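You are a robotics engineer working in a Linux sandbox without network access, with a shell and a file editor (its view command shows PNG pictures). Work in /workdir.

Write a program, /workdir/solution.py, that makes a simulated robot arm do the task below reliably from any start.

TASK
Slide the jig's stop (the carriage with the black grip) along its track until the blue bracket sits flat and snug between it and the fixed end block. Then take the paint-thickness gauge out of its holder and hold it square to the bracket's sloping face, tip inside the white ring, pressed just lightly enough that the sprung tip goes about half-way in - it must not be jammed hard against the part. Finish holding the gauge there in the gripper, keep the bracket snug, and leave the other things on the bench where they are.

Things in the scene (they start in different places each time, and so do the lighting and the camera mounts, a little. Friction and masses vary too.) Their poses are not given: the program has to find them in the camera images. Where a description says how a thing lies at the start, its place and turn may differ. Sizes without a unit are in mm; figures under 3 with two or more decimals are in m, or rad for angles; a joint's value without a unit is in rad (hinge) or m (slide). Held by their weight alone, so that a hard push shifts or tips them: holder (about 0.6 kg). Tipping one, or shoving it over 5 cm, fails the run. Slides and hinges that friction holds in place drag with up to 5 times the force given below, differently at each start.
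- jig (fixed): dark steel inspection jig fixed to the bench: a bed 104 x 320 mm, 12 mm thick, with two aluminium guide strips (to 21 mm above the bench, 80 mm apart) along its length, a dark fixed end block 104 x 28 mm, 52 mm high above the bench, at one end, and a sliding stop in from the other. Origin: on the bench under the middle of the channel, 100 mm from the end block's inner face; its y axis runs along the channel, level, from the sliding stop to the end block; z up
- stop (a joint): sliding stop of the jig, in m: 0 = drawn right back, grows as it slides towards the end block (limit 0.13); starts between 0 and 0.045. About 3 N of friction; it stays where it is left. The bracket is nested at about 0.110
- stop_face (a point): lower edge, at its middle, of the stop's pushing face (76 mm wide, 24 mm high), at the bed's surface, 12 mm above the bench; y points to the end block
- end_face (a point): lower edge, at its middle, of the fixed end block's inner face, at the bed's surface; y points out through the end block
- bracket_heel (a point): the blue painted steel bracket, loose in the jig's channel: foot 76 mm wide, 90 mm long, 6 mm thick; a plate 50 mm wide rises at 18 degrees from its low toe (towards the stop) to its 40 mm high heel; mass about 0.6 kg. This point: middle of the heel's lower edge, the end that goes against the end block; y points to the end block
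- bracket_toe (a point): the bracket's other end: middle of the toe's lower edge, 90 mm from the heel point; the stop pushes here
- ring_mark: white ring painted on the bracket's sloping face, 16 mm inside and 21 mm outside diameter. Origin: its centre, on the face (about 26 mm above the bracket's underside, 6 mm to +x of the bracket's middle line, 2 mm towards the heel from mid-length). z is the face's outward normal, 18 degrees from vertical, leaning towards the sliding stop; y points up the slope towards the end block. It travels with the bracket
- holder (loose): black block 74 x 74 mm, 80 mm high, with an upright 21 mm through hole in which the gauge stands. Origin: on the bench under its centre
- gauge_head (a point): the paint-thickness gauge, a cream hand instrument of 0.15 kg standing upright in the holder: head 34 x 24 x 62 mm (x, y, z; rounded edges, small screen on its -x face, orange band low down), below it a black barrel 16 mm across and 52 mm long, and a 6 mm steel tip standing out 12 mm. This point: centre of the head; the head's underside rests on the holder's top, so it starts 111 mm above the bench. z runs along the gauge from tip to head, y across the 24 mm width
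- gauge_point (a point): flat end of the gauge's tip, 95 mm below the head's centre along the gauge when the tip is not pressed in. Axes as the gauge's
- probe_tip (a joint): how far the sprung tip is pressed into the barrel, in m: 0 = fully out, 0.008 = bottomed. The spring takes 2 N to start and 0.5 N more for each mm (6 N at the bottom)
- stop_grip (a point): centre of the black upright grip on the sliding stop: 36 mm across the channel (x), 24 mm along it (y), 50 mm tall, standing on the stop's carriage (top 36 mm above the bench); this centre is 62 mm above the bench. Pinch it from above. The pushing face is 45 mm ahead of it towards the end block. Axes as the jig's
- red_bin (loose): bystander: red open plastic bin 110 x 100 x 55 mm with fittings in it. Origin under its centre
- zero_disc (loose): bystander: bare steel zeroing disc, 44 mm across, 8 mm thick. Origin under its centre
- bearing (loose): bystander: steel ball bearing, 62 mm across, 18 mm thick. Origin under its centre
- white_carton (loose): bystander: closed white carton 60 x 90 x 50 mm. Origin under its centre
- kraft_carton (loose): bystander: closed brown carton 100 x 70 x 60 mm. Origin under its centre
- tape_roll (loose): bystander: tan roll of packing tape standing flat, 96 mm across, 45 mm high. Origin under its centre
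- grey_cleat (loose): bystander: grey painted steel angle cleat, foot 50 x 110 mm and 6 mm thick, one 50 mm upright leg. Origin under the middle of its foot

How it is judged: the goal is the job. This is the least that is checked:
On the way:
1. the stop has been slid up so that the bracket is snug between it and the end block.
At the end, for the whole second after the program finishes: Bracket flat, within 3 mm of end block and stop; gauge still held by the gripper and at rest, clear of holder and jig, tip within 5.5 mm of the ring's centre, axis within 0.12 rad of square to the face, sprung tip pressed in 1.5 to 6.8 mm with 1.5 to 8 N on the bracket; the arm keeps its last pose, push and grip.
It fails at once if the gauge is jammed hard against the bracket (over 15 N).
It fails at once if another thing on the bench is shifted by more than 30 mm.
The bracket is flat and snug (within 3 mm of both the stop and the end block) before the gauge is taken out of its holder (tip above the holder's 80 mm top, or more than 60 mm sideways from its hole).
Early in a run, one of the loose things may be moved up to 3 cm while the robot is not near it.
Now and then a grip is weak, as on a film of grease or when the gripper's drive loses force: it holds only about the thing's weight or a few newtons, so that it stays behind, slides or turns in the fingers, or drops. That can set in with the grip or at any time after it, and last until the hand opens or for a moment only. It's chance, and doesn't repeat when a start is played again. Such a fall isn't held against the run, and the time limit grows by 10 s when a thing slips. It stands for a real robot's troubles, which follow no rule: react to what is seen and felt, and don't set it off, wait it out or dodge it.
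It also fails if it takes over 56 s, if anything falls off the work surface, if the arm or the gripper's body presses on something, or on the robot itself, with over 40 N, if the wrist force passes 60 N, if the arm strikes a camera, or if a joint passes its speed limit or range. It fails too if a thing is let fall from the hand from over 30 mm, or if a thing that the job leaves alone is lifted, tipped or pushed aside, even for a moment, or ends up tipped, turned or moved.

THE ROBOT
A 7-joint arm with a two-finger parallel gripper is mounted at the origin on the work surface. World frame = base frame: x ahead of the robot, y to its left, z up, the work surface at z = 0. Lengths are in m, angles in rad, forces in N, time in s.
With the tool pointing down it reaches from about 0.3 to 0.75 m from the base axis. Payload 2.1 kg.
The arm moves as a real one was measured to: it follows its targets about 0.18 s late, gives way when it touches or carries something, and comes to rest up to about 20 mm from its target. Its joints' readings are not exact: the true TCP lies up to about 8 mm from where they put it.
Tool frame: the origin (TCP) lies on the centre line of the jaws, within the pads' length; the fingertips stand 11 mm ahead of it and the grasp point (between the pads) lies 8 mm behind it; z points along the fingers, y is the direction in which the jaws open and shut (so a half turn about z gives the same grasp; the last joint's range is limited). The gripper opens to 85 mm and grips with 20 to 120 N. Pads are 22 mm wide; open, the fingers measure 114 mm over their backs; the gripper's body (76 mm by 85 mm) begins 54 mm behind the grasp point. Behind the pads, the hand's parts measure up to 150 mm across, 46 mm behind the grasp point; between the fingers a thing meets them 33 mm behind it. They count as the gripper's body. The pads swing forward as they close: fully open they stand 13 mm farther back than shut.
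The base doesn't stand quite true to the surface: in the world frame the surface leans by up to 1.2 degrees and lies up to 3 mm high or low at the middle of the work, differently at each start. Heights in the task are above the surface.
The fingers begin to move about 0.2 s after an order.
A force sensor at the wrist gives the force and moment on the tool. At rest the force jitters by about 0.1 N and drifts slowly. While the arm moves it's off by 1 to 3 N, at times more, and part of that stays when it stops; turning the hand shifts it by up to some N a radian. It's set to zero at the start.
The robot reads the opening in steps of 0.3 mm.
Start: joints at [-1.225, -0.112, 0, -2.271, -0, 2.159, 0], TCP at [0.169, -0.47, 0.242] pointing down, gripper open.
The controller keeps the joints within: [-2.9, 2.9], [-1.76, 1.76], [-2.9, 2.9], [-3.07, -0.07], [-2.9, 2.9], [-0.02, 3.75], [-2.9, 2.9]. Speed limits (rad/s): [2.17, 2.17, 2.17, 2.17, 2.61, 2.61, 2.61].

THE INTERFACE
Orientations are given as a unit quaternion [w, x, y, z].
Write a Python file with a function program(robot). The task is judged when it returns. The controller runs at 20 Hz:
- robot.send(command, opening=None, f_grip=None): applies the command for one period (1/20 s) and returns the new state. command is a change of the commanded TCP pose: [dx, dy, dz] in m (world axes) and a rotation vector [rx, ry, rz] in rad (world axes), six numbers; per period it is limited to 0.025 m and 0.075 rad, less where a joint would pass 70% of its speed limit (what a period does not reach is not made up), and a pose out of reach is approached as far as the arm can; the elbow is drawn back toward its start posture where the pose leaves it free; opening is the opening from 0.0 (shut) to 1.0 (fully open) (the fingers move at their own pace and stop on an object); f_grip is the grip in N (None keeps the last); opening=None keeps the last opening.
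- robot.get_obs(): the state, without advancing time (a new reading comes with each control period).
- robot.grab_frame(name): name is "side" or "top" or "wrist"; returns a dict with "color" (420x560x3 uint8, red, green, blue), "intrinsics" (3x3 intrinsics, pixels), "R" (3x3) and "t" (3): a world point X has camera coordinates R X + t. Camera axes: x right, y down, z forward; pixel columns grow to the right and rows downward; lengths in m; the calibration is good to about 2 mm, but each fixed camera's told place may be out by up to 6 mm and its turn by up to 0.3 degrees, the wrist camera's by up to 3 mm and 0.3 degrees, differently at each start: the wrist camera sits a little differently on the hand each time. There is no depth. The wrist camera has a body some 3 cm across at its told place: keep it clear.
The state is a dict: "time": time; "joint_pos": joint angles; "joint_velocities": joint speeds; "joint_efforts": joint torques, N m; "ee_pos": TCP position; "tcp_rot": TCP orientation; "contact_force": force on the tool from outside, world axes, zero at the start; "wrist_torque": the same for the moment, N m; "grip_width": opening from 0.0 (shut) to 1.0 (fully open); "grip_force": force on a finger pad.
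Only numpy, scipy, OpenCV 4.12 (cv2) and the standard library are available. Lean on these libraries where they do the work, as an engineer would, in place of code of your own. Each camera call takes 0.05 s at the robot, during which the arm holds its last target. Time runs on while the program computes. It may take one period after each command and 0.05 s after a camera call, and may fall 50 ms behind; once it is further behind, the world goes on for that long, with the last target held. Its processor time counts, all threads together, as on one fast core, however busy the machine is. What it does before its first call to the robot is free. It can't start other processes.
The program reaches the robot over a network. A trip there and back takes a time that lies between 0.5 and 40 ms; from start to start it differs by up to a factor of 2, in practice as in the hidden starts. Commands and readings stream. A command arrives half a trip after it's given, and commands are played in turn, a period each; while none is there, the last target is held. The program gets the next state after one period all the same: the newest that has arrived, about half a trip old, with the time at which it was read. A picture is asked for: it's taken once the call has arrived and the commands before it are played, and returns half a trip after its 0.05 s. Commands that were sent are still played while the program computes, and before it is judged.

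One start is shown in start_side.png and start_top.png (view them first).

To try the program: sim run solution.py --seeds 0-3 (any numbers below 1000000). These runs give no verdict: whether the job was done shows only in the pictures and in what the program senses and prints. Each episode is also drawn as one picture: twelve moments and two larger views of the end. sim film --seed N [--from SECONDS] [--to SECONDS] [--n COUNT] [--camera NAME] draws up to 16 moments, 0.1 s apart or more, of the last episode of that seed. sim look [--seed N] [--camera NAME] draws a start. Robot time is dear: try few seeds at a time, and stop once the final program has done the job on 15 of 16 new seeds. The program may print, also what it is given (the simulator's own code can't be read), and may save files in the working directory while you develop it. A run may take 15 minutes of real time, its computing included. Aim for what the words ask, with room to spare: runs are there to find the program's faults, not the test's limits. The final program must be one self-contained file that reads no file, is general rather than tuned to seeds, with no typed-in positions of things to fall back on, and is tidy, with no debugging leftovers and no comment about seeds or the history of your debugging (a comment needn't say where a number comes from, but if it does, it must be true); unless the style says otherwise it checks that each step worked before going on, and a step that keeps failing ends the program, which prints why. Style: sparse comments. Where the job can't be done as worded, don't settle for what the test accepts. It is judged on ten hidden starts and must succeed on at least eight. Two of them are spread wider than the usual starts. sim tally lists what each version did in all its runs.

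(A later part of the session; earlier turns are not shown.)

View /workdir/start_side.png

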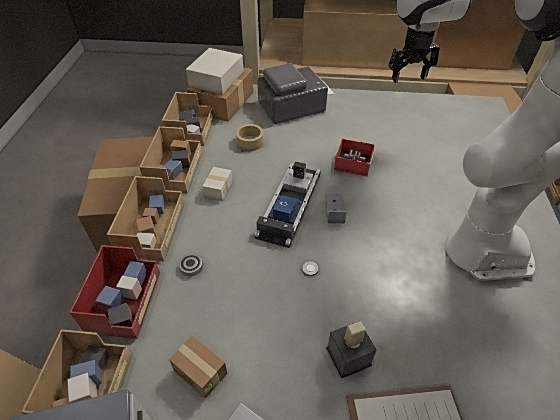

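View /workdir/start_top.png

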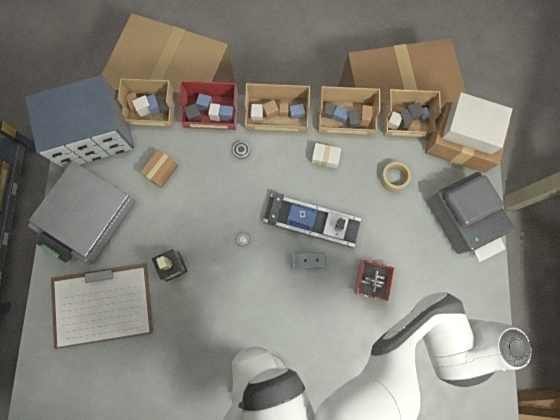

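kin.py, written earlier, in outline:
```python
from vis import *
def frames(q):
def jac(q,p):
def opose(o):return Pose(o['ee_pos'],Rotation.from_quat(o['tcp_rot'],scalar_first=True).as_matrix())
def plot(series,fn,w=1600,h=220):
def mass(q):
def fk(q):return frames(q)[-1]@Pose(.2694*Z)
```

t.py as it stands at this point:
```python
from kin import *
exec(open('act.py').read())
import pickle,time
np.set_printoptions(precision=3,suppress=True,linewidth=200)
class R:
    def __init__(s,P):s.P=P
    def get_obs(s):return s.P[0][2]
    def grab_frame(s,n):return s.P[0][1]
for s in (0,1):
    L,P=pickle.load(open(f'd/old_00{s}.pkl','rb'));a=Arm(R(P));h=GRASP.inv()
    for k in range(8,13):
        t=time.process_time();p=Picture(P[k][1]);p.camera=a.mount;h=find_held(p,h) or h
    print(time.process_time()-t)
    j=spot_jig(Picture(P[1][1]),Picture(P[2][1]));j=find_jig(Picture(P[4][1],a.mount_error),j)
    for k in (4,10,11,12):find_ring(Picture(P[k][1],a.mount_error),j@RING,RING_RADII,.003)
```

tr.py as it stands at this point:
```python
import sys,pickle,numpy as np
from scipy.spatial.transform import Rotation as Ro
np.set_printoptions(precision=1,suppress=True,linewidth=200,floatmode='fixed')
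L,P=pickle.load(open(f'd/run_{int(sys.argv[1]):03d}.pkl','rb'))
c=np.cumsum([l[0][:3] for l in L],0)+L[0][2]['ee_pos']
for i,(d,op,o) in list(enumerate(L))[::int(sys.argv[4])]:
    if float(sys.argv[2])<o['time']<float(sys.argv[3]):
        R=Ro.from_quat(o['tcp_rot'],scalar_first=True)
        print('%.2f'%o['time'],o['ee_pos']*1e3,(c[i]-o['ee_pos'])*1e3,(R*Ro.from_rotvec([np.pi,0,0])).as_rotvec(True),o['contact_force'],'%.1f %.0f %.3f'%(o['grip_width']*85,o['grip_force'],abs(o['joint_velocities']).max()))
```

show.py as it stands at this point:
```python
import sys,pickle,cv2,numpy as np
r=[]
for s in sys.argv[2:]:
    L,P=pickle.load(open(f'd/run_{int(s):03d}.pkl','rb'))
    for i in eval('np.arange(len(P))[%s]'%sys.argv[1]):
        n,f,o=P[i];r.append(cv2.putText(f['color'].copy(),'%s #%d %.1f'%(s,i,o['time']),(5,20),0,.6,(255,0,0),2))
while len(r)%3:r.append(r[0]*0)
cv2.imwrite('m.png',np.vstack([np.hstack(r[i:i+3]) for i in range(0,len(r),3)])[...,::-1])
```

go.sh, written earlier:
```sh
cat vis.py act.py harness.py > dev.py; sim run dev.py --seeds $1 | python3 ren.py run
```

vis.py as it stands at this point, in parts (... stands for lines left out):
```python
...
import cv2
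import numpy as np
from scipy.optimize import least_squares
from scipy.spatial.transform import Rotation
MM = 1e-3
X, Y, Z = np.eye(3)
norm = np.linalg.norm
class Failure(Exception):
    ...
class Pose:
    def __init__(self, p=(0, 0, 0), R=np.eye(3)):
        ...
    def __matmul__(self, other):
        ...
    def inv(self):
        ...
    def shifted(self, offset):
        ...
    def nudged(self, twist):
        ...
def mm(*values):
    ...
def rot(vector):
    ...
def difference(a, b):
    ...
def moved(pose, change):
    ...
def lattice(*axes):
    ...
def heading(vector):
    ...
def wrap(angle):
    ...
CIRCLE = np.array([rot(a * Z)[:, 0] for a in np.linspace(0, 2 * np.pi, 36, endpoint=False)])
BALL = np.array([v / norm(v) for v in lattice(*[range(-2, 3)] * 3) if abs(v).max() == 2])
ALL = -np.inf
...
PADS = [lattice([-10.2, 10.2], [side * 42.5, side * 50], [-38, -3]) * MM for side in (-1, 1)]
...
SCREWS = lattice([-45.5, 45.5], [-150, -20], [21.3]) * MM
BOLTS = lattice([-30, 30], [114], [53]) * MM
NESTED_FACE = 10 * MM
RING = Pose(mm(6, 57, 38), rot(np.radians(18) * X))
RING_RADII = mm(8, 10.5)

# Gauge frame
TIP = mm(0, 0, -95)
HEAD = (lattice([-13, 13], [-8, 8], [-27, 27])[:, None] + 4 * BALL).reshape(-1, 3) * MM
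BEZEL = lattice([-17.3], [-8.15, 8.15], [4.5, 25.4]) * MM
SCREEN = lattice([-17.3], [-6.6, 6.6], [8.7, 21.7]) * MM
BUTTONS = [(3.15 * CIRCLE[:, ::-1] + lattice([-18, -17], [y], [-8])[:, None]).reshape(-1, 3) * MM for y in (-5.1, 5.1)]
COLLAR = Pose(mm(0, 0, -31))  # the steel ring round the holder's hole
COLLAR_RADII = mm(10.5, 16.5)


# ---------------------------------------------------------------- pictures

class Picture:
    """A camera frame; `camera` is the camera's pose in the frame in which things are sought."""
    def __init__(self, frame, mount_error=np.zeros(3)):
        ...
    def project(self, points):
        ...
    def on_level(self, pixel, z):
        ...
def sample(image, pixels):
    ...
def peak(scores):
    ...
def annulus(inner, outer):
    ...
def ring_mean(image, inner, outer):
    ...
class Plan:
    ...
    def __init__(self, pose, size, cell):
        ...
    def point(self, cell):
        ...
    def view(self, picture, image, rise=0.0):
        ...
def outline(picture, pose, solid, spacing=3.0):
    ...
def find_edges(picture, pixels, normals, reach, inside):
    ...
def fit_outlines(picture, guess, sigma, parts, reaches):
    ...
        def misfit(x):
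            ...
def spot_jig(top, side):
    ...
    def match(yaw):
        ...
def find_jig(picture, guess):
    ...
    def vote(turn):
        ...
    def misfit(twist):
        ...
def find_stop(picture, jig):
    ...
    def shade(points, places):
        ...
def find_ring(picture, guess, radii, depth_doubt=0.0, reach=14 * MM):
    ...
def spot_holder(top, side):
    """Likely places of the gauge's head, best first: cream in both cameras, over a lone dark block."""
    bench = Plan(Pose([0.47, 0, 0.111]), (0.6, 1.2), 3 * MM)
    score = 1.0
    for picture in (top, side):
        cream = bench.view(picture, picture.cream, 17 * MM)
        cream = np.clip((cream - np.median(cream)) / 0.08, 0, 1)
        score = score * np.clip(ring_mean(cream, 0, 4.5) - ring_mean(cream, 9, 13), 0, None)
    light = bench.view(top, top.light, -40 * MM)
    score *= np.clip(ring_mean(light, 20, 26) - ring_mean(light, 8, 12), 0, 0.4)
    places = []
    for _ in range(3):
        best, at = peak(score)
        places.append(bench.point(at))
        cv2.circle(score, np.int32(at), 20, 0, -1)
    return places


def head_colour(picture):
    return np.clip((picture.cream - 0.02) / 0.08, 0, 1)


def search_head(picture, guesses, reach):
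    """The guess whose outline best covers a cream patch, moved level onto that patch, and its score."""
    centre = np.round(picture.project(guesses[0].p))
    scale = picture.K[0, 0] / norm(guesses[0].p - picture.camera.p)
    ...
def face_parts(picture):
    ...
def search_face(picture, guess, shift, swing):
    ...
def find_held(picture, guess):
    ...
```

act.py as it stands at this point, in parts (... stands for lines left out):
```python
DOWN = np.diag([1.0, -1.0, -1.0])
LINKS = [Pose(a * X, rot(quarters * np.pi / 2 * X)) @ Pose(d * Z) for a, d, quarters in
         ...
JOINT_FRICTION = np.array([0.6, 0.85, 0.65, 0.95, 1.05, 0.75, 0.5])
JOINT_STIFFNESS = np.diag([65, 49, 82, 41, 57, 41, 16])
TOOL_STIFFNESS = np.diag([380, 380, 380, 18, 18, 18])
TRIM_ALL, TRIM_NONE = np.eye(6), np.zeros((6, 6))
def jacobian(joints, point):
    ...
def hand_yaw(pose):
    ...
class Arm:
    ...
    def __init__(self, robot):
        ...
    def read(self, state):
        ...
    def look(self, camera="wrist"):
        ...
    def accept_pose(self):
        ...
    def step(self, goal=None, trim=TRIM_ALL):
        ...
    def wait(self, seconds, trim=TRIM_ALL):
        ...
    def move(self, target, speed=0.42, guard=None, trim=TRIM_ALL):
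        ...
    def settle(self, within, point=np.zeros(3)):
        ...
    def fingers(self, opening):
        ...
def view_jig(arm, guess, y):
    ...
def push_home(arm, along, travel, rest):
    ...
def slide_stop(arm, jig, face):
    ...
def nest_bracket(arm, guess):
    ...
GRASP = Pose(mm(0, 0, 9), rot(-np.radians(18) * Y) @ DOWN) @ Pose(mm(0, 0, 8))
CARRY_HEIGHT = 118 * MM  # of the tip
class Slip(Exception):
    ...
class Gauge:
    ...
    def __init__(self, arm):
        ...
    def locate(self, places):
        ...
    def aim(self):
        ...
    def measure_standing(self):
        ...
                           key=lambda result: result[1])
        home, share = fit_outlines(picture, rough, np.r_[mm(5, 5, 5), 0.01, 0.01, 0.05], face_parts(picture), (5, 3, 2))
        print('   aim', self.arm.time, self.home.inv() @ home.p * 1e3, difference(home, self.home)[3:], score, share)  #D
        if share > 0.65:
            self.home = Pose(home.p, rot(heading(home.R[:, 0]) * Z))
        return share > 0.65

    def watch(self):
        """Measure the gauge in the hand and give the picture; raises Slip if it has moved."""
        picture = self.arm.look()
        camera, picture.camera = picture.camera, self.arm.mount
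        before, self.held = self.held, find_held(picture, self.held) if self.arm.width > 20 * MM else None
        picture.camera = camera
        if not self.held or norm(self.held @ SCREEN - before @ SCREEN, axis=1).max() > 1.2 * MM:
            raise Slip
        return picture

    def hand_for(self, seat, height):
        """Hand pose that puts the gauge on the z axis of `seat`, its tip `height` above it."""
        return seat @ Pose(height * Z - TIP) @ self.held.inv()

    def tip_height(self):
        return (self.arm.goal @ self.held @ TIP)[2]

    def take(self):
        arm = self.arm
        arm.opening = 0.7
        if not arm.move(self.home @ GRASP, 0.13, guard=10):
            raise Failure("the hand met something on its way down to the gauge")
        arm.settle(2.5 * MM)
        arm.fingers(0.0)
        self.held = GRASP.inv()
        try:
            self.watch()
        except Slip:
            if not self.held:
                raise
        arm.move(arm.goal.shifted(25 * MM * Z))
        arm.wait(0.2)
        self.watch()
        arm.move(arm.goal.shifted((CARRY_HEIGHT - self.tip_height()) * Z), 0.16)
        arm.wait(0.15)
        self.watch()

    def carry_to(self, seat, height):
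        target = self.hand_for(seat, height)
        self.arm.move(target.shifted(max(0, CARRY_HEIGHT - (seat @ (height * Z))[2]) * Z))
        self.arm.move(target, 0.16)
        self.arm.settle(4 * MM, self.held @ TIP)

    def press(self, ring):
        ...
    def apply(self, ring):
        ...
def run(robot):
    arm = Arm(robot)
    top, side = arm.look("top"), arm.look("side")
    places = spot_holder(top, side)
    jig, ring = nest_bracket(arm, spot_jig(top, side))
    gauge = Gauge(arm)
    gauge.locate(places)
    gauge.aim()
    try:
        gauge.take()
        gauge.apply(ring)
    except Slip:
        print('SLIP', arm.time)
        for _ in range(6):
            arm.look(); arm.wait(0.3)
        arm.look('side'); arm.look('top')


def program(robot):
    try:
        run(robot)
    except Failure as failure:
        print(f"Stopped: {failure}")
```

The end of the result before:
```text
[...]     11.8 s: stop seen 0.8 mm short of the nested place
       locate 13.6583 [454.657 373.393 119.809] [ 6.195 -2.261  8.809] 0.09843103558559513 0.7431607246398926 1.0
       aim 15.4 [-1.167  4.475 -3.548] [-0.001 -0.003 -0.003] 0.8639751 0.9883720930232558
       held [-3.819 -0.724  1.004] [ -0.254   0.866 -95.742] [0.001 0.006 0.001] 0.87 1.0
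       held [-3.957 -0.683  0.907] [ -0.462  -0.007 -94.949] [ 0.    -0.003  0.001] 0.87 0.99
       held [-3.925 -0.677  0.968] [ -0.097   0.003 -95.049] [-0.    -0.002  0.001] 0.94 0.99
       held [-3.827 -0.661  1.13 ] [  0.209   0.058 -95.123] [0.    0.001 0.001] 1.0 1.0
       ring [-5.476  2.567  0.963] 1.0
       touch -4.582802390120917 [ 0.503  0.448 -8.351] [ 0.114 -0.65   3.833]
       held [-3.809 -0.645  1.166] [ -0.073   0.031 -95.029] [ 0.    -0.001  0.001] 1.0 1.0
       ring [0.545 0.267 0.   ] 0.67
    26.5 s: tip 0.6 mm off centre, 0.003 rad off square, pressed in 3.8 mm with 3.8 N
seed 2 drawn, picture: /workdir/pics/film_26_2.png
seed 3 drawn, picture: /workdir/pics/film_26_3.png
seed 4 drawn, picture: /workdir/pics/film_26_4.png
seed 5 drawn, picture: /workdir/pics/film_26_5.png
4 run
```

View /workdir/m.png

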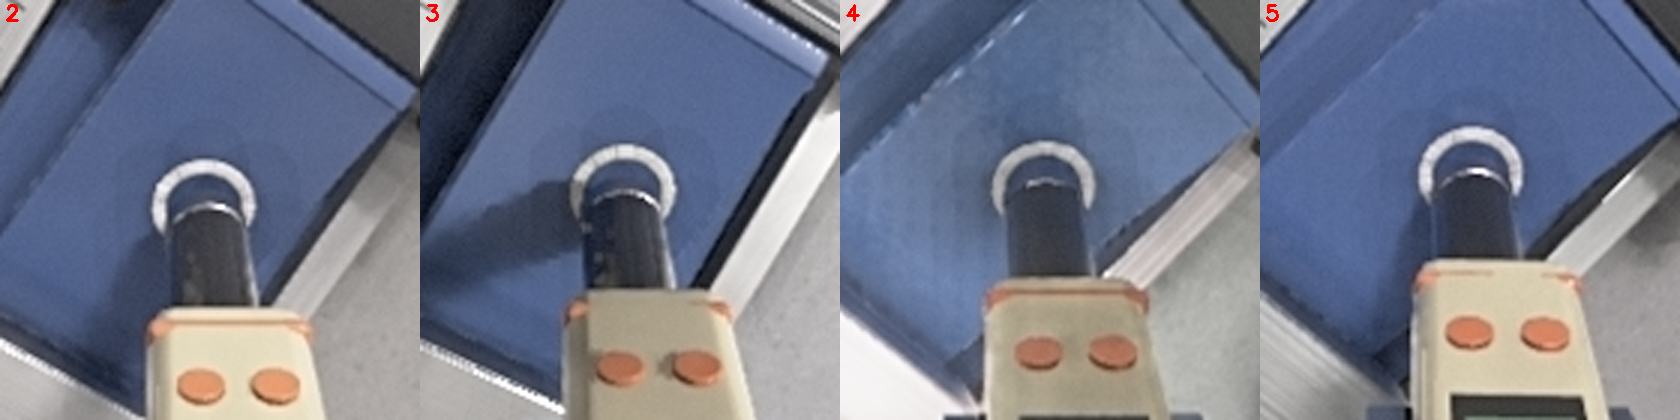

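```bash
cd /workdir; sed -i 's/\[-8.15, 8.15\], \[4.5, 25.4\]/[-8, 8], [5, 25.3]/; s/\[-6.6, 6.6\], \[8.7, 21.7\]/[-6.45, 6.45], [9, 21.7]/; s/3.15 \* CIRCLE/3.05 * CIRCLE/; s/\[y\], \[-8\]/[y], [-7.2]/; s/(-5.1, 5.1)/(-5, 5)/' vis.py
cat > t.py <<'E'
from kin import *
exec(open('act.py').read())
import pickle,time
np.set_printoptions(precision=2,suppress=True,linewidth=200)
class R:
    def __init__(s,P):s.P=P
    def get_obs(s):return s.P[0][2]
    def grab_frame(s,n):return s.P[0][1]
r=[]
for s in (2,3,4,5):
    L,P=pickle.load(open(f'd/run_00{s}.pkl','rb'));a=Arm(R(P));h=GRASP.inv()
    p=Picture(P[8][1]);p.camera=a.mount;g=find_held(p,h);T=opose(P[8][2]);print('up in gauge frame',(T@g).R[2]*1e3)
    p=Picture(P[10][1]);p.camera=a.mount;g=find_held(p,h)
    c=np.array([260,135]);im=cv2.resize(p.rgb[135:385,260:365],None,fx=4,fy=4,interpolation=cv2.INTER_CUBIC)*1.3
    for S in(HEAD,BARREL if 0 else np.vstack([8*CIRCLE-31*Z,8*CIRCLE-83*Z])*MM,3*MM*CIRCLE+TIP):
        for u in p.project(g@outline(p,g,S)[0]):cv2.circle(im,np.int32((u-c+.5)*4),1,(0,255,0),-1)
    r.append(im)
    p=Picture(P[10][1],a.mount_error)
    for rr in(16,16.5,17):find_ring(p,T@g@COLLAR,mm(10.5,rr),.005)
cv2.imwrite('m.png',np.hstack(r)[...,::-1].clip(0,255).astype(np.uint8))
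E
OMP_NUM_THREADS=1 python3 t.py
```

View /workdir/m.png

```text
mount [ 0.6  -2.03 -0.38] 0.9565217391304348
   held [-2.21  0.06  0.04] [ -0.55  -0.12 -94.32] [-0.   -0.01 -0.  ] 0.97 1.0
up in gauge frame [ -6.35   2.16 999.98]
   held [-2.26  0.13 -0.3 ] [ -0.24  -0.19 -94.02] [-0. -0. -0.] 0.97 1.0
   ring [-5.11 -2.97 10.25] 1.0
   ring [-3.53 -2.72  6.5 ] 1.0
   ring [-1.54 -2.46  1.81] 1.0
mount [-0.62  0.26  1.22] 0.9714285714285714
   held [-3.18 -0.15 -1.26] [ -1.58  -0.11 -93.39] [-0.   -0.01 -0.  ] 0.89 0.99
up in gauge frame [   0.45   -1.93 1000.  ]
   held [-3.14 -0.07 -1.74] [ -0.8   -0.2  -92.92] [-0.  0. -0.] 0.76 0.99
   ring [-6.49 -3.36 10.06] 1.0
   ring [-4.74 -3.13  5.63] 1.0
   ring [-2.85 -2.88  0.79] 1.0
mount [-0.78  0.54 -2.59] 0.8529411764705882
   held [-3.59  0.   -0.62] [ -2.6   -0.06 -94.12] [-0.   -0.02 -0.  ] 0.99 1.0
up in gauge frame [-13.72  -2.24 999.9 ]
   held [-3.48 -0.02 -0.35] [ -2.53  -0.05 -94.34] [-0.   -0.02 -0.  ] 0.91 1.0
   ring [-3.   -2.41  9.48] 0.99
   ring [-1.43 -2.22  5.88] 0.98
   ring [ 0.56 -1.98  1.3 ] 0.97
mount [-0.67  2.29 -1.31] 0.9565217391304348
   held [-5.04 -0.42 -0.85] [ -3.02   0.47 -94.35] [ 0. -0.  0.] 0.89 0.99
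up in gauge frame [  0.21  -3.33 999.99]
   held [-5.07 -0.39 -0.99] [ -3.15   0.41 -94.23] [-0.   -0.01  0.  ] 0.88 0.99
   ring [-0.96 -0.93 10.94] 0.99
   ring [ 0.55 -0.7   7.46] 0.98
   ring [ 2.53 -0.42  2.85] 0.98
```

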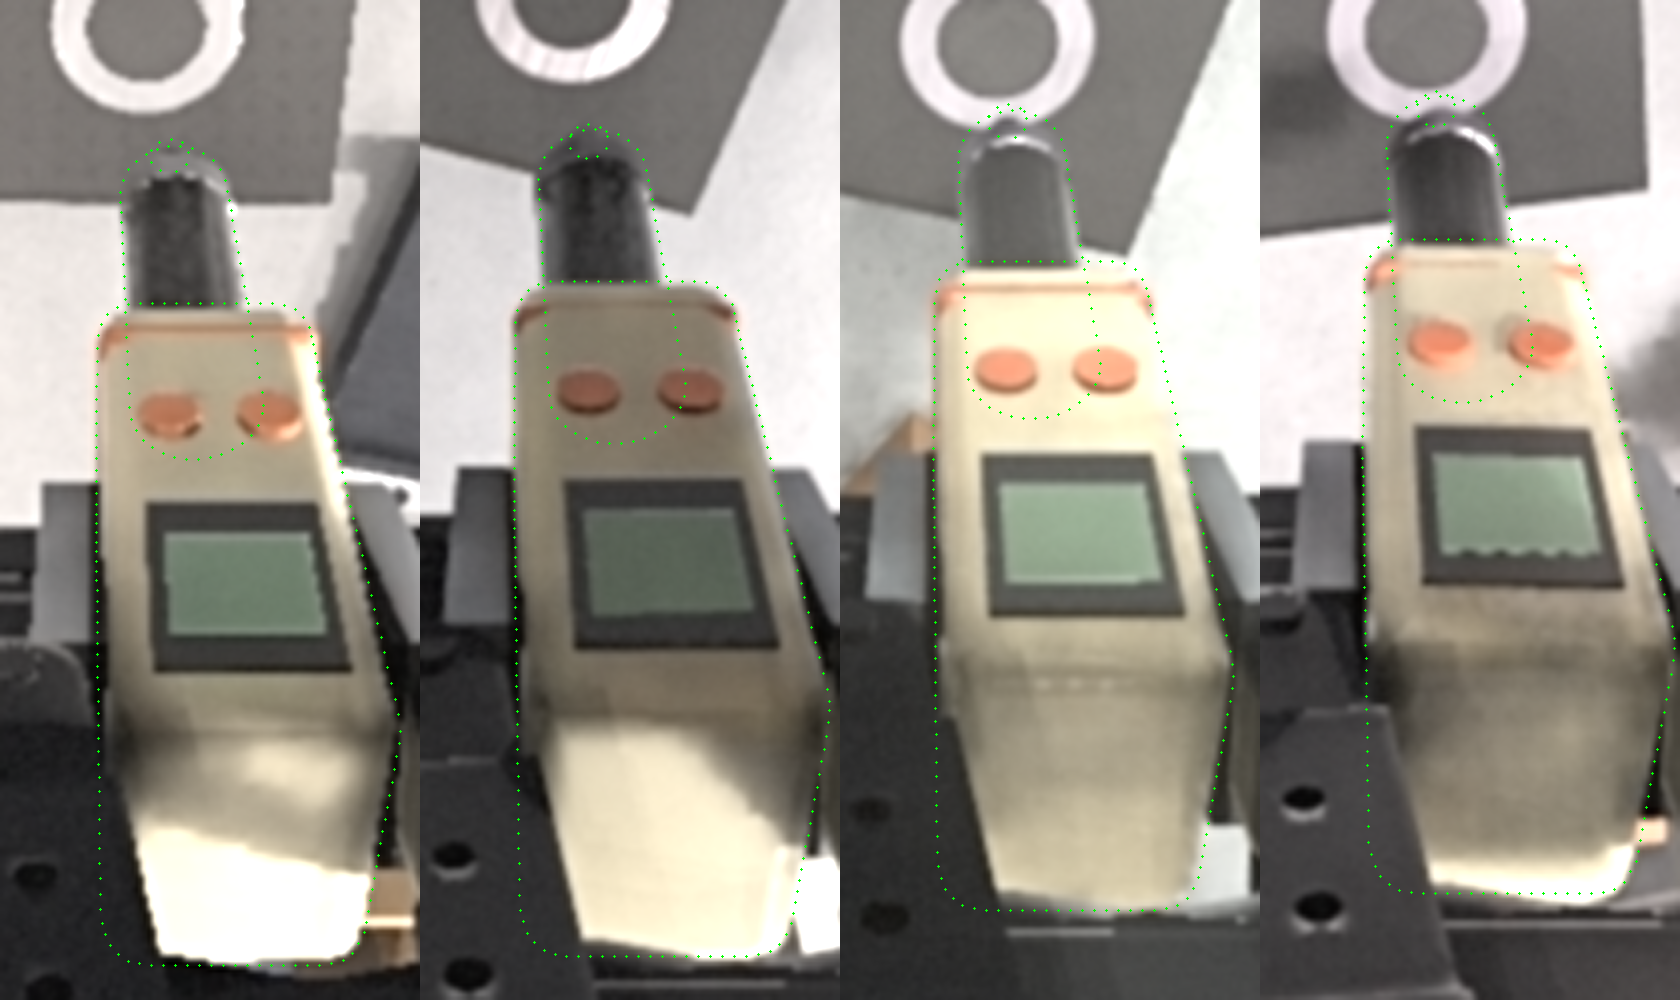

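```bash
cd /workdir; sed -i 's/\[5, 25.3\]/[3.7, 24]/; s/\[9, 21.7\]/[7.7, 20.4]/; s/\[-7.2\]/[-8.5]/; s/mm(10.5, 16.5)/mm(10.5, 17)/' vis.py
python3 - <<'E'
s=open('act.py').read()
s=s.replace('''        target = self.hand_for(seat, height)
        self.arm.move(target.shifted(max(0, CARRY_HEIGHT - (seat @ (height * Z))[2]) * Z))
        self.arm.move(target, 0.16)
        self.arm.settle(4 * MM, self.held @ TIP)
''','''        self.arm.move(self.hand_for(seat, height).shifted((CARRY_HEIGHT - (seat @ (height * Z))[2]) * Z))
        self.watch(allow_shift=True)
        if not self.arm.move(self.hand_for(seat, height), 0.16, guard=6):
            raise Failure("the gauge met something on its way down")
        self.arm.settle(4 * MM, self.held @ TIP)

    def put_back(self):
        """Stand the gauge in its holder again."""
        arm, hole = self.arm, self.home @ COLLAR
        tip = hole.inv() @ (arm.pose @ self.held @ TIP)
        if tip[2] > 0 or norm(tip[:2]) > 40 * MM:
            self.lift()
            self.carry_to(hole, 25 * MM)
            hole = find_ring(self.watch(allow_shift=True), hole, COLLAR_RADII, 3 * MM) or hole
            arm.move(self.hand_for(hole, 4 * MM), 0.08)
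            arm.settle(1.5 * MM, self.held @ TIP)
            target = self.hand_for(hole, -66 * MM)
        else:
            target = arm.goal.shifted(-(66 * MM + tip[2]) * Z)
        arm.move(target, 0.08, guard=9)
        arm.wait(0.2, TRIM_NONE)
        print('   put', arm.time, hole.inv() @ (arm.pose @ self.held @ TIP) * 1e3, arm.force)  #D
        if (hole.inv() @ (arm.pose @ self.held @ TIP))[2] > -45 * MM:
            raise Failure("the gauge will not go back into its holder")

    def let_go(self):
        self.arm.fingers(0.7)
        self.arm.opening, self.held = 1.0, None
''')
s=s.replace('''        arm.move(arm.goal.shifted((CARRY_HEIGHT - self.tip_height()) * Z), 0.16)
''','''        self.lift()
''').replace('''    def tip_height(self):
        return (self.arm.goal @ self.held @ TIP)[2]
''','''    def lift(self):
        self.arm.move(self.arm.goal.shifted((CARRY_HEIGHT - (self.arm.goal @ self.held @ TIP)[2]) * Z), 0.16)
''')
s=s.replace("def watch(self):","def watch(self, allow_shift=False):").replace("if not self.held or norm(self.held @ SCREEN - before @ SCREEN, axis=1).max() > 1.2 * MM:","if not self.held or not (allow_shift or norm(self.held @ HEAD - before @ HEAD, axis=1).max() < 2 * MM):")
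s=s.replace('''        try:
            self.watch()
        except Slip:
            if not self.held:
                raise
''','''        self.watch(allow_shift=True)
''')
a=s.index("    gauge.aim()\n");b=s.index("def program")
s=s[:a]+'''    for _ in range(3):
        try:
            gauge.aim()
            gauge.take()
            return gauge.apply(ring)
        except Slip:
            print('SLIP', arm.time)
            if gauge.held:
                gauge.put_back()
            else:
                arm.look('side'); arm.look('top')
            gauge.let_go()


'''+s[b:]
open('act.py','w').write(s)
E
sh go.sh 6-13 > log.txt; grep -v "held\|mount\|drawn\|printed" log.txt
```

```text
seed 6: ran (30.17 s, 0.26 s of it while the program computed)
  peaks (forces smoothed over 0.04 s; joint_speed as a share of its limit): {'wrist_N': 23.37, 'joint_speed': 0.59}
       grasp 6.75 [-0.928 -2.959  0.125] [-3.427  1.291  3.916]
       push -2.140751428106977 22.459449590517448 14.091548213320682 [ -1.98  -22.369   0.688]
       ring [ 0.775 -0.244  0.   ] 1.0
    12.1 s: stop seen 0.3 mm short of the nested place
       locate 14.7917 [555.962 361.917 118.699] [ 5.405 -9.098  7.699] -0.5502904289149094 0.7293944358825684 0.9857142857142858
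       aim 16.5417 [-2.854  2.22  -1.528] [-0.002  0.006  0.007] 0.9905389 1.0
       ring [-4.443  1.635  0.666] 1.0
       touch -0.7173344165250714 [ 0.153  0.669 -4.595] [0.853 0.618 3.695]
       ring [-0.707 -0.099  0.   ] 0.72
    28.8 s: tip 0.7 mm off centre, 0.004 rad off square, pressed in 3.9 mm with 3.7 N
seed 7: ran (29.28 s, 0.33 s of it while the program computed)
  peaks (forces smoothed over 0.04 s; joint_speed as a share of its limit): {'wrist_N': 17.65, 'joint_speed': 0.66}
       grasp 6.6 [-1.442 -1.973  0.496] [-1.338  0.891  4.012]
       push -2.654592361162236 17.102243643275134 8.630044333189254 [ -3.31  -16.796   0.813]
       ring [-0.309 -0.178  0.   ] 1.0
    11.6 s: stop seen 0.7 mm short of the nested place
       locate 14.4 [445.701 413.101 120.014] [ 9.114 -1.745  9.014] -0.13100348712389898 0.7804394960403442 0.9714285714285714
       aim 16.2583 [-1.825  3.621 -1.482] [ 0.    -0.004  0.002] 0.9172782 1.0
       ring [-4.356  1.675  0.687] 1.0
       touch -1.1078154428110905 [ 0.664  1.895 -5.008] [-0.01   0.045  3.803]
       ring [-1.097 -1.327  0.   ] 0.7
    27.8 s: tip 1.7 mm off centre, 0.005 rad off square, pressed in 3.9 mm with 3.8 N
seed 8: ran (34.76 s, 0.31 s of it while the program computed)
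  peaks (forces smoothed over 0.04 s; joint_speed as a share of its limit): {'wrist_N': 23.15, 'joint_speed': 0.7}
       grasp 6.9083 [ 1.187 -2.502 -0.816] [-2.537  1.301  2.376]
       push -1.9781560499318451 21.953304902120028 13.587213207076303 [  4.474 -21.504   0.054]
       ring [ 0.585 -0.281  0.   ] 1.0
    12.6 s: stop seen 0.3 mm short of the nested place
       locate 14.8 [377.458 324.731 111.75 ] [ 3.627 -4.202  0.75 ] -0.33779942069695845 0.8299440741539001 0.9552238805970149
       aim 16.4333 [-2.801  2.991  0.804] [0.002 0.006 0.009] 0.9798671 0.9550561797752809
    SLIP 19.45
       put 19.9417 [ -2.061   2.409 -57.63 ] [-0.036  0.225  0.592]
       aim 21.4917 [0.464 2.761 0.032] [0.004 0.005 0.003] 0.9983636 0.9887640449438202
       ring [-3.59   1.648  0.992] 1.0
       touch -0.1712251691680402 [ 0.268  0.703 -4.277] [0.653 0.667 3.77 ]
       ring [-1.58  -0.233  0.   ] 0.7
    33.3 s: tip 1.6 mm off centre, 0.008 rad off square, pressed in 4.1 mm with 3.8 N
seed 9: ran (31.29 s, 0.32 s of it while the program computed)
  peaks (forces smoothed over 0.04 s; joint_speed as a share of its limit): {'wrist_N': 22.55, 'joint_speed': 0.5}
       grasp 7.0583 [ 0.394 -3.171 -0.626] [-3.975  1.493  3.693]
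       push -2.467694348906507 21.831382512633134 13.373422593588597 [  3.837 -21.484   0.655]
       ring [ 0.622 -0.194  0.   ] 1.0
    12.9 s: stop seen 0.4 mm short of the nested place
       locate 15.3917 [ 547.554 -420.386  117.929] [ -7.218 -12.415   6.929] -0.7052524440106903 0.543524980545044 0.8857142857142857
       aim 16.9333 [-0.46   5.083 -2.751] [-0.003  0.009  0.022] 0.90974987 0.9767441860465116
       ring [-4.587  2.947  0.599] 1.0
       touch -0.6769115248501564 [ 0.455  0.441 -4.486] [0.481 0.813 4.028]
       ring [-1.883 -0.194 -0.   ] 0.68
    29.8 s: tip 1.9 mm off centre, 0.007 rad off square, pressed in 3.8 mm with 4.0 N
seed 10: ran (29.38 s, 0.32 s of it while the program computed)
  peaks (forces smoothed over 0.04 s; joint_speed as a share of its limit): {'wrist_N': 22.77, 'joint_speed': 0.7}
       grasp 6.9583 [-1.251 -3.568 -0.063] [-1.62   1.064  3.443]
       push -1.3356719230824265 22.316851627552808 14.039311588308793 [ -6.443 -21.455   0.412]
       ring [ 0.171 -0.207 -0.   ] 1.0
    12.4 s: stop seen 0.7 mm short of the nested place
       locate 14.3083 [ 436.141 -237.121  114.048] [-2.487 -6.553  3.048] 0.03330925489868293 0.8225873708724976 0.9104477611940298
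       aim 15.7 [ 0.729  4.523 -0.405] [-0.005  0.013 -0.006] 0.9874482 1.0
       ring [-5.546  2.641  0.864] 1.0
       touch -1.3666047705368345 [ 0.829  1.148 -5.213] [ 0.078 -0.426  3.718]
       ring [-1.145 -0.607 -0.   ] 0.69
    27.9 s: tip 1.3 mm off centre, 0.004 rad off square, pressed in 3.8 mm with 3.8 N
seed 11: ran (30.93 s, 0.33 s of it while the program computed)
  peaks (forces smoothed over 0.04 s; joint_speed as a share of its limit): {'wrist_N': 22.35, 'joint_speed': 0.5}
       grasp 6.7167 [-1.551 -2.634 -0.151] [-2.329  1.848  3.601]
       push -1.206768527701213 21.745211302532027 13.54692140598382 [ -7.312 -20.529   0.387]
       ring [-0.982 -0.246 -0.   ] 1.0
    11.8 s: stop seen 0.4 mm short of the nested place
       locate 13.95 [ 348.215 -420.63   111.614] [-7.447 -2.978  0.614] -0.6443232035867346 0.8414085507392883 0.803030303030303
       aim 15.3917 [ 0.523  4.957 -0.473] [-0.002  0.005  0.007] 1.0 1.0
       ring [-4.597  2.497  1.029] 1.0
       touch -0.4836080213847011 [ 0.441  0.974 -3.738] [0.534 0.371 4.183]
       ring [-0.391 -0.844  0.   ] 0.67
    29.5 s: tip 0.9 mm off centre, 0.006 rad off square, pressed in 3.3 mm with 4.1 N
seed 12: ran (29.98 s, 0.28 s of it while the program computed)
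  peaks (forces smoothed over 0.04 s; joint_speed as a share of its limit): {'wrist_N': 23.16, 'joint_speed': 0.67}
       grasp 7.0833 [-0.21  -2.846  0.84 ] [-0.982  1.481  3.452]
       push -1.298490522233395 21.963183213061352 13.62544675014386 [ -6.58  -21.076   1.896]
       ring [-0.553 -0.307  0.   ] 1.0
    12.2 s: stop seen 0.4 mm short of the nested place
       locate 14.925 [ 553.254 -436.923  116.973] [  1.601 -39.114   5.973] 0.253082935160339 0.6640004515647888 0.8533333333333334
       aim 16.8667 [-0.812  3.396  4.433] [-0.01   0.003 -0.003] 0.87081456 0.989010989010989
       ring [-6.454  2.835  1.202] 1.0
       touch -1.1633138862923345 [ 0.973  0.859 -4.616] [-0.416 -0.583  4.07 ]
       ring [-1.297 -0.206 -0.   ] 0.71
    28.6 s: tip 1.3 mm off centre, 0.002 rad off square, pressed in 3.5 mm with 4.0 N
seed 13: ran (30.69 s, 0.33 s of it while the program computed)
  peaks (forces smoothed over 0.04 s; joint_speed as a share of its limit): {'wrist_N': 19.15, 'joint_speed': 0.5}
       grasp 7.125 [-1.597 -2.772 -0.135] [-2.61   1.098  4.32 ]
       push -1.8554417344534002 18.47469449413335 10.270742732824358 [ -4.177 -18.074   0.284]
       ring [-1.124 -0.232  0.   ] 1.0
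    12.1 s: stop seen 0.5 mm short of the nested place
       locate 14.2583 [ 477.277 -338.732  115.001] [-7.293 -6.712  4.001] -0.564607123021046 0.7818731069564819 0.9117647058823529
       aim 15.6917 [-0.569  5.189 -1.487] [0.001 0.011 0.001] 0.9879456 1.0
       ring [-5.249  3.246  0.565] 1.0
       touch -0.9844920104727132 [ 0.305  0.626 -3.861] [-0.56  -0.376  4.086]
       ring [-0.635 -0.25   0.   ] 0.68
    29.2 s: tip 0.7 mm off centre, 0.003 rad off square, pressed in 2.9 mm with 4.1 N
8 run
```

```bash
cd /workdir; grep -A16 "^seed 8: " log.txt | grep held; python3 tr.py 8 17.6 21.5 2; python3 tr.py 13 26 29.5 2; python3 - <<'E'
import pickle,numpy as np
np.set_printoptions(precision=2,suppress=True)
for s in range(2,14):
    L,P=pickle.load(open(f'd/run_{s:03d}.pkl','rb'));q=np.array([l[2]['joint_pos'] for l in L]);v=np.abs([l[2]['joint_velocities'] for l in L]);i=np.unravel_index(v.argmax(),v.shape)
    g=[l[2]['grip_force'] for l in L if l[1]==0 and l[2]['grip_width']<.278]
    print(s,q.min(0),q.max(0),round(L[i[0]][2]['time'],1),i[1],np.percentile(g,[2,10,50]))
E
python3 show.py 6:12 8
```

View /workdir/m.png

```text
       held [-4.62   0.118 -0.528] [ -2.874  -0.139 -94.531] [-0.    -0.008 -0.   ] 0.93 0.98
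       held [-12.12    0.153  16.432] [  -1.746   -0.081 -113.463] [-0.001 -0.    -0.   ] 0.42 0.96
       held [-3.478  0.137 -0.529] [ -1.236  -0.174 -94.18 ] [-0.    -0.002  0.   ] 0.89 0.98
       held [-3.412  0.164 -0.639] [  0.138  -0.09  -94.875] [-0.001  0.001 -0.   ] 0.89 0.98
17.67 [375.7 324.9 114.8] [6.0 7.1 1.5] [ -2.9 -17.5 -18.7] [0.2 0.4 0.1] 59.4 0 0.083
17.77 [375.9 326.4 115.5] [6.0 5.9 0.8] [ -2.8 -17.6 -18.6] [ 0.3  0.6 -0.0] 59.4 0 0.081
17.87 [376.0 327.4 115.8] [6.1 4.9 0.4] [ -2.8 -17.7 -18.6] [ 0.2  0.3 -0.1] 59.4 0 0.074
17.97 [376.2 328.1 115.8] [6.4 4.1 0.2] [ -2.8 -17.7 -18.6] [0.5 0.0 0.1] 59.4 0 0.068
18.07 [376.5 328.3 115.5] [6.5 3.5 0.2] [ -2.8 -17.7 -18.6] [ 0.6  0.3 -0.0] 59.4 0 0.063
18.17 [376.9 328.3 115.2] [6.1 3.6 0.6] [ -2.8 -17.8 -18.6] [0.6 0.2 0.1] 59.4 0 0.063
18.27 [377.3 328.1 114.9] [5.7 3.8 0.9] [ -2.8 -17.8 -18.6] [ 0.7  0.1 -0.1] 59.4 0 0.062
18.37 [377.6 328.0 114.7] [5.4 3.9 1.0] [ -2.9 -17.8 -18.7] [ 0.8  0.2 -0.1] 51.2 0 0.056
18.47 [377.7 328.0 114.6] [5.3 3.9 1.1] [ -2.9 -17.8 -18.7] [ 0.7  0.2 -0.2] 36.4 0 0.055
18.57 [377.8 328.1 114.8] [5.2 3.7 0.9] [ -2.9 -17.8 -18.6] [ 1.2 -0.3 -0.1] 23.0 79 0.052
18.67 [378.0 328.6 114.8] [4.9 3.3 0.9] [ -2.9 -17.8 -18.6] [ 1.1  0.6 -0.9] 23.0 79 0.051
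18.85 [378.0 328.5 114.7] [4.6 2.8 5.3] [ -2.9 -17.8 -18.6] [0.4 0.2 0.1] 23.8 12 0.044
18.95 [378.1 328.5 114.7] [ 3.2  1.4 16.6] [ -2.9 -17.9 -18.6] [ 0.3  0.2 -0.7] 23.8 7 0.019
19.05 [378.7 328.8 115.4] [ 2.4  1.1 21.6] [ -2.9 -17.9 -18.7] [ 0.1 -0.0 -1.1] 23.8 7 0.059
19.15 [379.8 329.4 118.4] [ 1.0  0.3 23.1] [ -2.9 -17.9 -19.0] [ 0.2 -0.2 -1.1] 23.8 7 0.122
19.25 [380.6 329.4 123.3] [-0.5 -0.0 19.1] [ -3.0 -17.9 -19.1] [ 0.2  0.0 -0.7] 23.8 6 0.129
19.35 [380.9 329.3 128.7] [-1.9 -0.7 18.2] [ -3.0 -18.0 -19.1] [ 0.5 -0.6  0.2] 23.8 5 0.114
19.45 [381.0 329.2 132.9] [-3.4 -1.6 14.2] [ -3.0 -18.1 -19.1] [ 0.3 -0.2 -0.1] 23.8 6 0.089
19.64 [380.9 329.4 137.9] [-4.7 -2.5  5.4] [ -3.0 -18.2 -19.0] [ 0.2 -0.2 -0.3] 23.8 7 0.031
19.74 [380.9 329.4 138.4] [-4.7 -2.0  6.7] [ -3.0 -18.2 -19.0] [-0.1 -0.1  0.6] 23.8 7 0.015
19.84 [380.9 329.4 138.3] [-4.7 -1.9  4.9] [ -3.0 -18.2 -19.0] [0.0 0.1 0.4] 23.8 7 0.019
19.94 [380.9 329.3 138.3] [-4.7 -1.9  4.9] [ -3.0 -18.2 -19.0] [-0.0  0.2  0.6] 23.8 7 0.017
20.04 [380.9 329.3 138.3] [-4.7 -1.9  4.9] [ -3.0 -18.2 -19.0] [0.1 0.2 0.6] 23.8 7 0.017
20.14 [380.9 329.3 138.3] [-4.7 -1.9  4.9] [ -3.0 -18.2 -19.0] [0.0 0.2 0.6] 23.8 7 0.016
20.24 [380.8 329.3 138.3] [-4.7 -1.9  5.0] [ -3.0 -18.2 -19.0] [0.2 0.4 0.0] 32.0 0 0.016
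20.34 [380.7 329.3 138.2] [-4.6 -1.9  5.0] [ -3.0 -18.2 -19.0] [0.2 0.3 0.2] 46.8 0 0.017
20.44 [380.7 329.3 138.2] [-4.5 -1.9  5.0] [ -3.0 -18.2 -18.9] [0.1 0.4 0.0] 59.1 0 0.014
20.54 [380.6 329.4 138.2] [-4.5 -1.9  5.0] [ -3.0 -18.2 -18.9] [0.2 0.3 0.0] 59.4 0 0.014
20.64 [380.7 329.3 138.2] [-5.0 -2.4  8.5] [ -3.0 -18.2 -18.9] [ 0.2  0.3 -0.1] 59.4 0 0.014
20.74 [380.7 329.4 138.2] [-6.1 -3.4 16.1] [ -3.0 -18.2 -18.9] [ 0.1  0.3 -0.2] 59.4 0 0.016
20.84 [380.3 330.1 139.5] [-6.6 -4.3 20.7] [ -2.9 -18.0 -18.9] [ 0.4  0.3 -0.2] 60.8 0 0.112
20.94 [379.7 330.5 143.5] [-6.4 -5.1 21.2] [ -2.8 -17.9 -18.8] [ 0.7  0.3 -0.3] 74.4 0 0.141
21.04 [379.0 330.5 149.5] [-5.8 -5.2 16.2] [ -2.7 -17.9 -18.8] [-0.2  0.3 -0.1] 84.9 0 0.157
21.14 [378.7 330.3 155.6] [-6.0 -5.5 14.5] [ -2.7 -17.9 -18.7] [ 0.5 -0.1  0.4] 85.1 0 0.127
21.24 [378.6 330.0 159.9] [-5.9 -5.5 10.4] [ -2.6 -18.0 -18.6] [0.7 0.1 0.1] 85.1 0 0.086
21.34 [378.4 329.6 162.7] [-5.6 -5.3  7.8] [ -2.6 -18.0 -18.6] [0.2 0.4 0.2] 85.1 0 0.052
21.44 [378.4 329.3 164.1] [-5.5 -5.2  6.4] [ -2.6 -18.1 -18.6] [0.5 0.3 0.1] 85.1 0 0.019
26.09 [633.7 105.3 133.6] [8.8 4.1 2.4] [  7.4 -10.8 -58.8] [-0.4 -0.4  0.4] 23.0 79 0.049
26.19 [633.8 105.5 133.6] [8.6 4.3 1.3] [  7.3 -10.8 -58.8] [-0.3 -0.4  0.2] 23.0 79 0.039
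26.29 [633.9 105.6 133.6] [8.6 4.5 0.4] [  7.3 -10.9 -58.7] [-0.3 -0.5  0.4] 23.0 79 0.026
26.39 [633.9 105.7 133.2] [ 8.6  4.5 -0.0] [  7.3 -10.9 -58.7] [-0.5 -0.3  0.7] 23.0 79 0.012
26.49 [634.0 105.9 132.7] [ 8.6  4.4 -0.2] [  7.3 -10.9 -58.8] [-0.2 -0.3  0.9] 23.0 79 0.025
26.59 [634.0 105.9 132.0] [ 8.6  4.3 -0.2] [  7.4 -10.8 -58.9] [-0.4 -0.6  1.0] 23.0 79 0.047
26.69 [634.0 105.7 131.6] [ 8.6  4.3 -0.2] [  7.5 -10.7 -59.2] [-0.6 -0.8  1.2] 23.0 79 0.033
26.79 [634.0 105.7 131.3] [ 8.5  4.2 -0.2] [  7.6 -10.7 -59.3] [-0.9 -0.8  1.5] 23.0 79 0.015
26.89 [634.0 105.7 131.1] [ 8.4  4.2 -0.3] [  7.6 -10.6 -59.3] [-0.8 -0.6  1.5] 23.0 79 0.013
26.99 [634.1 105.7 131.1] [ 8.2  4.2 -0.5] [  7.6 -10.7 -59.2] [-0.5 -0.6  1.7] 23.0 79 0.024
27.09 [634.1 105.8 131.1] [ 8.0  4.1 -0.5] [  7.6 -10.7 -59.0] [-0.5 -0.5  1.7] 23.0 79 0.024
27.19 [634.1 105.9 131.1] [ 7.8  4.0 -0.5] [  7.5 -10.7 -59.0] [-0.4 -0.5  1.7] 23.0 79 0.031
27.29 [634.1 106.0 131.1] [ 7.5  3.9 -0.5] [  7.5 -10.7 -58.9] [-0.3 -0.8  1.6] 23.0 79 0.028
27.39 [634.2 106.1 131.0] [ 7.3  3.8 -0.4] [  7.4 -10.8 -58.8] [-0.4 -0.8  1.7] 23.0 79 0.024
27.49 [634.2 106.2 130.9] [ 7.1  3.6 -0.2] [  7.4 -10.8 -58.8] [-0.4 -0.7  1.8] 23.0 79 0.015
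27.59 [634.2 106.2 130.9] [ 6.8  3.6 -0.3] [  7.4 -10.8 -58.8] [-0.6 -0.6  1.9] 23.0 79 0.007
27.69 [634.3 106.2 130.9] [ 6.6  3.6 -0.3] [  7.4 -10.8 -58.8] [-0.6 -0.5  2.0] 23.0 79 0.004
27.79 [634.3 106.1 130.9] [ 6.4  3.5 -0.2] [  7.4 -10.8 -58.8] [-0.7 -0.6  1.9] 23.0 79 0.031
27.89 [634.3 106.0 130.8] [ 6.2  3.6 -0.1] [  7.5 -10.7 -58.9] [-0.6 -0.6  1.9] 23.0 79 0.040
27.99 [634.3 105.8 130.8] [ 6.1  3.8 -0.1] [  7.6 -10.6 -59.0] [-0.6 -0.6  2.0] 23.0 79 0.020
28.09 [634.4 105.7 130.8] [ 6.0  3.9 -0.1] [  7.6 -10.6 -59.0] [-0.6 -0.5  2.0] 23.0 79 0.006
28.19 [634.4 105.8 130.8] [5.8 4.0 0.1] [  7.6 -10.6 -59.0] [-0.8 -0.7  2.0] 23.0 79 0.021
28.29 [634.4 105.9 130.8] [5.6 3.9 0.3] [  7.5 -10.7 -59.0] [-0.7 -0.9  2.0] 23.0 79 0.035
28.39 [634.4 106.0 130.8] [5.5 3.8 0.4] [  7.5 -10.7 -58.9] [-0.6 -1.0  1.8] 23.0 79 0.033
28.49 [634.4 106.1 130.8] [5.3 3.6 0.6] [  7.5 -10.7 -58.9] [-0.6 -1.0  1.8] 23.0 79 0.027
28.59 [634.4 106.2 130.8] [5.2 3.4 0.6] [  7.4 -10.8 -58.9] [-0.7 -1.0  1.9] 23.0 79 0.014
28.69 [634.4 106.2 130.8] [5.1 3.4 0.6] [  7.4 -10.8 -58.9] [-0.7 -1.0  1.9] 23.0 79 0.004
28.79 [634.4 106.2 130.8] [5.1 3.4 0.7] [  7.4 -10.8 -58.9] [-0.7 -1.0  2.0] 23.0 79 0.002
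28.89 [634.4 106.2 130.8] [5.1 3.4 0.7] [  7.4 -10.8 -58.9] [-0.7 -1.0  1.9] 23.0 79 0.003
28.99 [634.4 106.2 130.8] [5.1 3.4 0.7] [  7.4 -10.8 -58.9] [-0.7 -0.9  2.0] 23.0 79 0.005
29.09 [634.4 106.2 130.8] [5.1 3.4 0.7] [  7.4 -10.8 -58.9] [-0.6 -0.9  1.9] 23.0 79 0.008
29.19 [634.4 106.2 130.8] [5.1 3.3 0.7] [  7.4 -10.8 -58.9] [-0.7 -0.9  2.0] 23.0 79 0.008
2 [-1.23 -0.15 -0.07 -2.37 -0.15  2.07 -0.9 ] [-0.04  0.59  0.37 -1.62  0.45  2.82  1.2 ] 20.8 6 [78.97 78.98 79.16]
3 [-1.22 -0.34 -0.22 -2.56 -0.07  2.11 -1.39] [ 0.13  0.35  0.51 -1.77  0.49  2.73  1.18] 21.4 6 [78.89 78.89 79.01]
4 [-1.23 -0.27 -0.14 -2.54 -0.14  2.11 -0.  ] [ 0.55  0.51  0.46 -1.76  0.09  2.95  1.25] 14.7 5 [78.27 78.28 78.32]
5 [-1.23 -0.32 -0.22 -2.54 -0.45  2.13 -0.  ] [ 0.78  0.43  0.49 -1.83  0.12  2.74  1.18] 14.4 6 [77.66 77.73 77.94]
6 [-1.23 -0.17 -0.31 -2.38 -0.35  1.99 -0.17] [ 0.79  0.57  0.37 -1.43  0.11  2.51  1.46] 15.7 6 [78.29 78.32 78.39]
7 [-1.22 -0.22 -0.39 -2.44 -0.47  2.1  -0.09] [ 0.89  0.37  0.4  -1.75  0.14  2.65  1.32] 15.2 6 [77.83 77.87 78.05]
8 [-1.23 -0.18 -0.29 -2.5  -0.59  2.1  -0.35] [ 0.8   0.65  0.38 -1.67  0.11  2.62  1.61] 15.6 6 [78.2  78.28 78.44]
9 [-1.23 -0.21 -0.15 -2.42 -0.18  1.95 -0.42] [ 0.12  0.68  0.41 -1.34  0.1   2.74  1.22] 16.1 5 [78.27 78.27 78.31]
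10 [-1.22 -0.22 -0.17 -2.62 -0.16  2.04 -1.02] [ 0.04  0.63  0.39 -1.54  0.55  2.85  1.25] 20.8 6 [78.24 78.24 78.25]
11 [-1.23 -0.21 -0.23 -2.5  -0.1   2.16 -0.53] [-0.06  0.43  0.4  -1.93  0.32  2.91  1.24] 20.6 6 [78.33 78.41 78.53]
12 [-1.23 -0.35 -0.18 -2.56 -0.19  1.97 -1.22] [ 0.23  0.59  0.51 -1.39  0.32  2.77  1.37] 22.2 6 [78.61 78.61 78.7 ]
13 [-1.23 -0.26 -0.17 -2.47 -0.15  2.12 -0.38] [ 0.15  0.5   0.45 -1.78  0.1   2.89  1.26] 14.9 5 [78.3  78.4  78.48]
```

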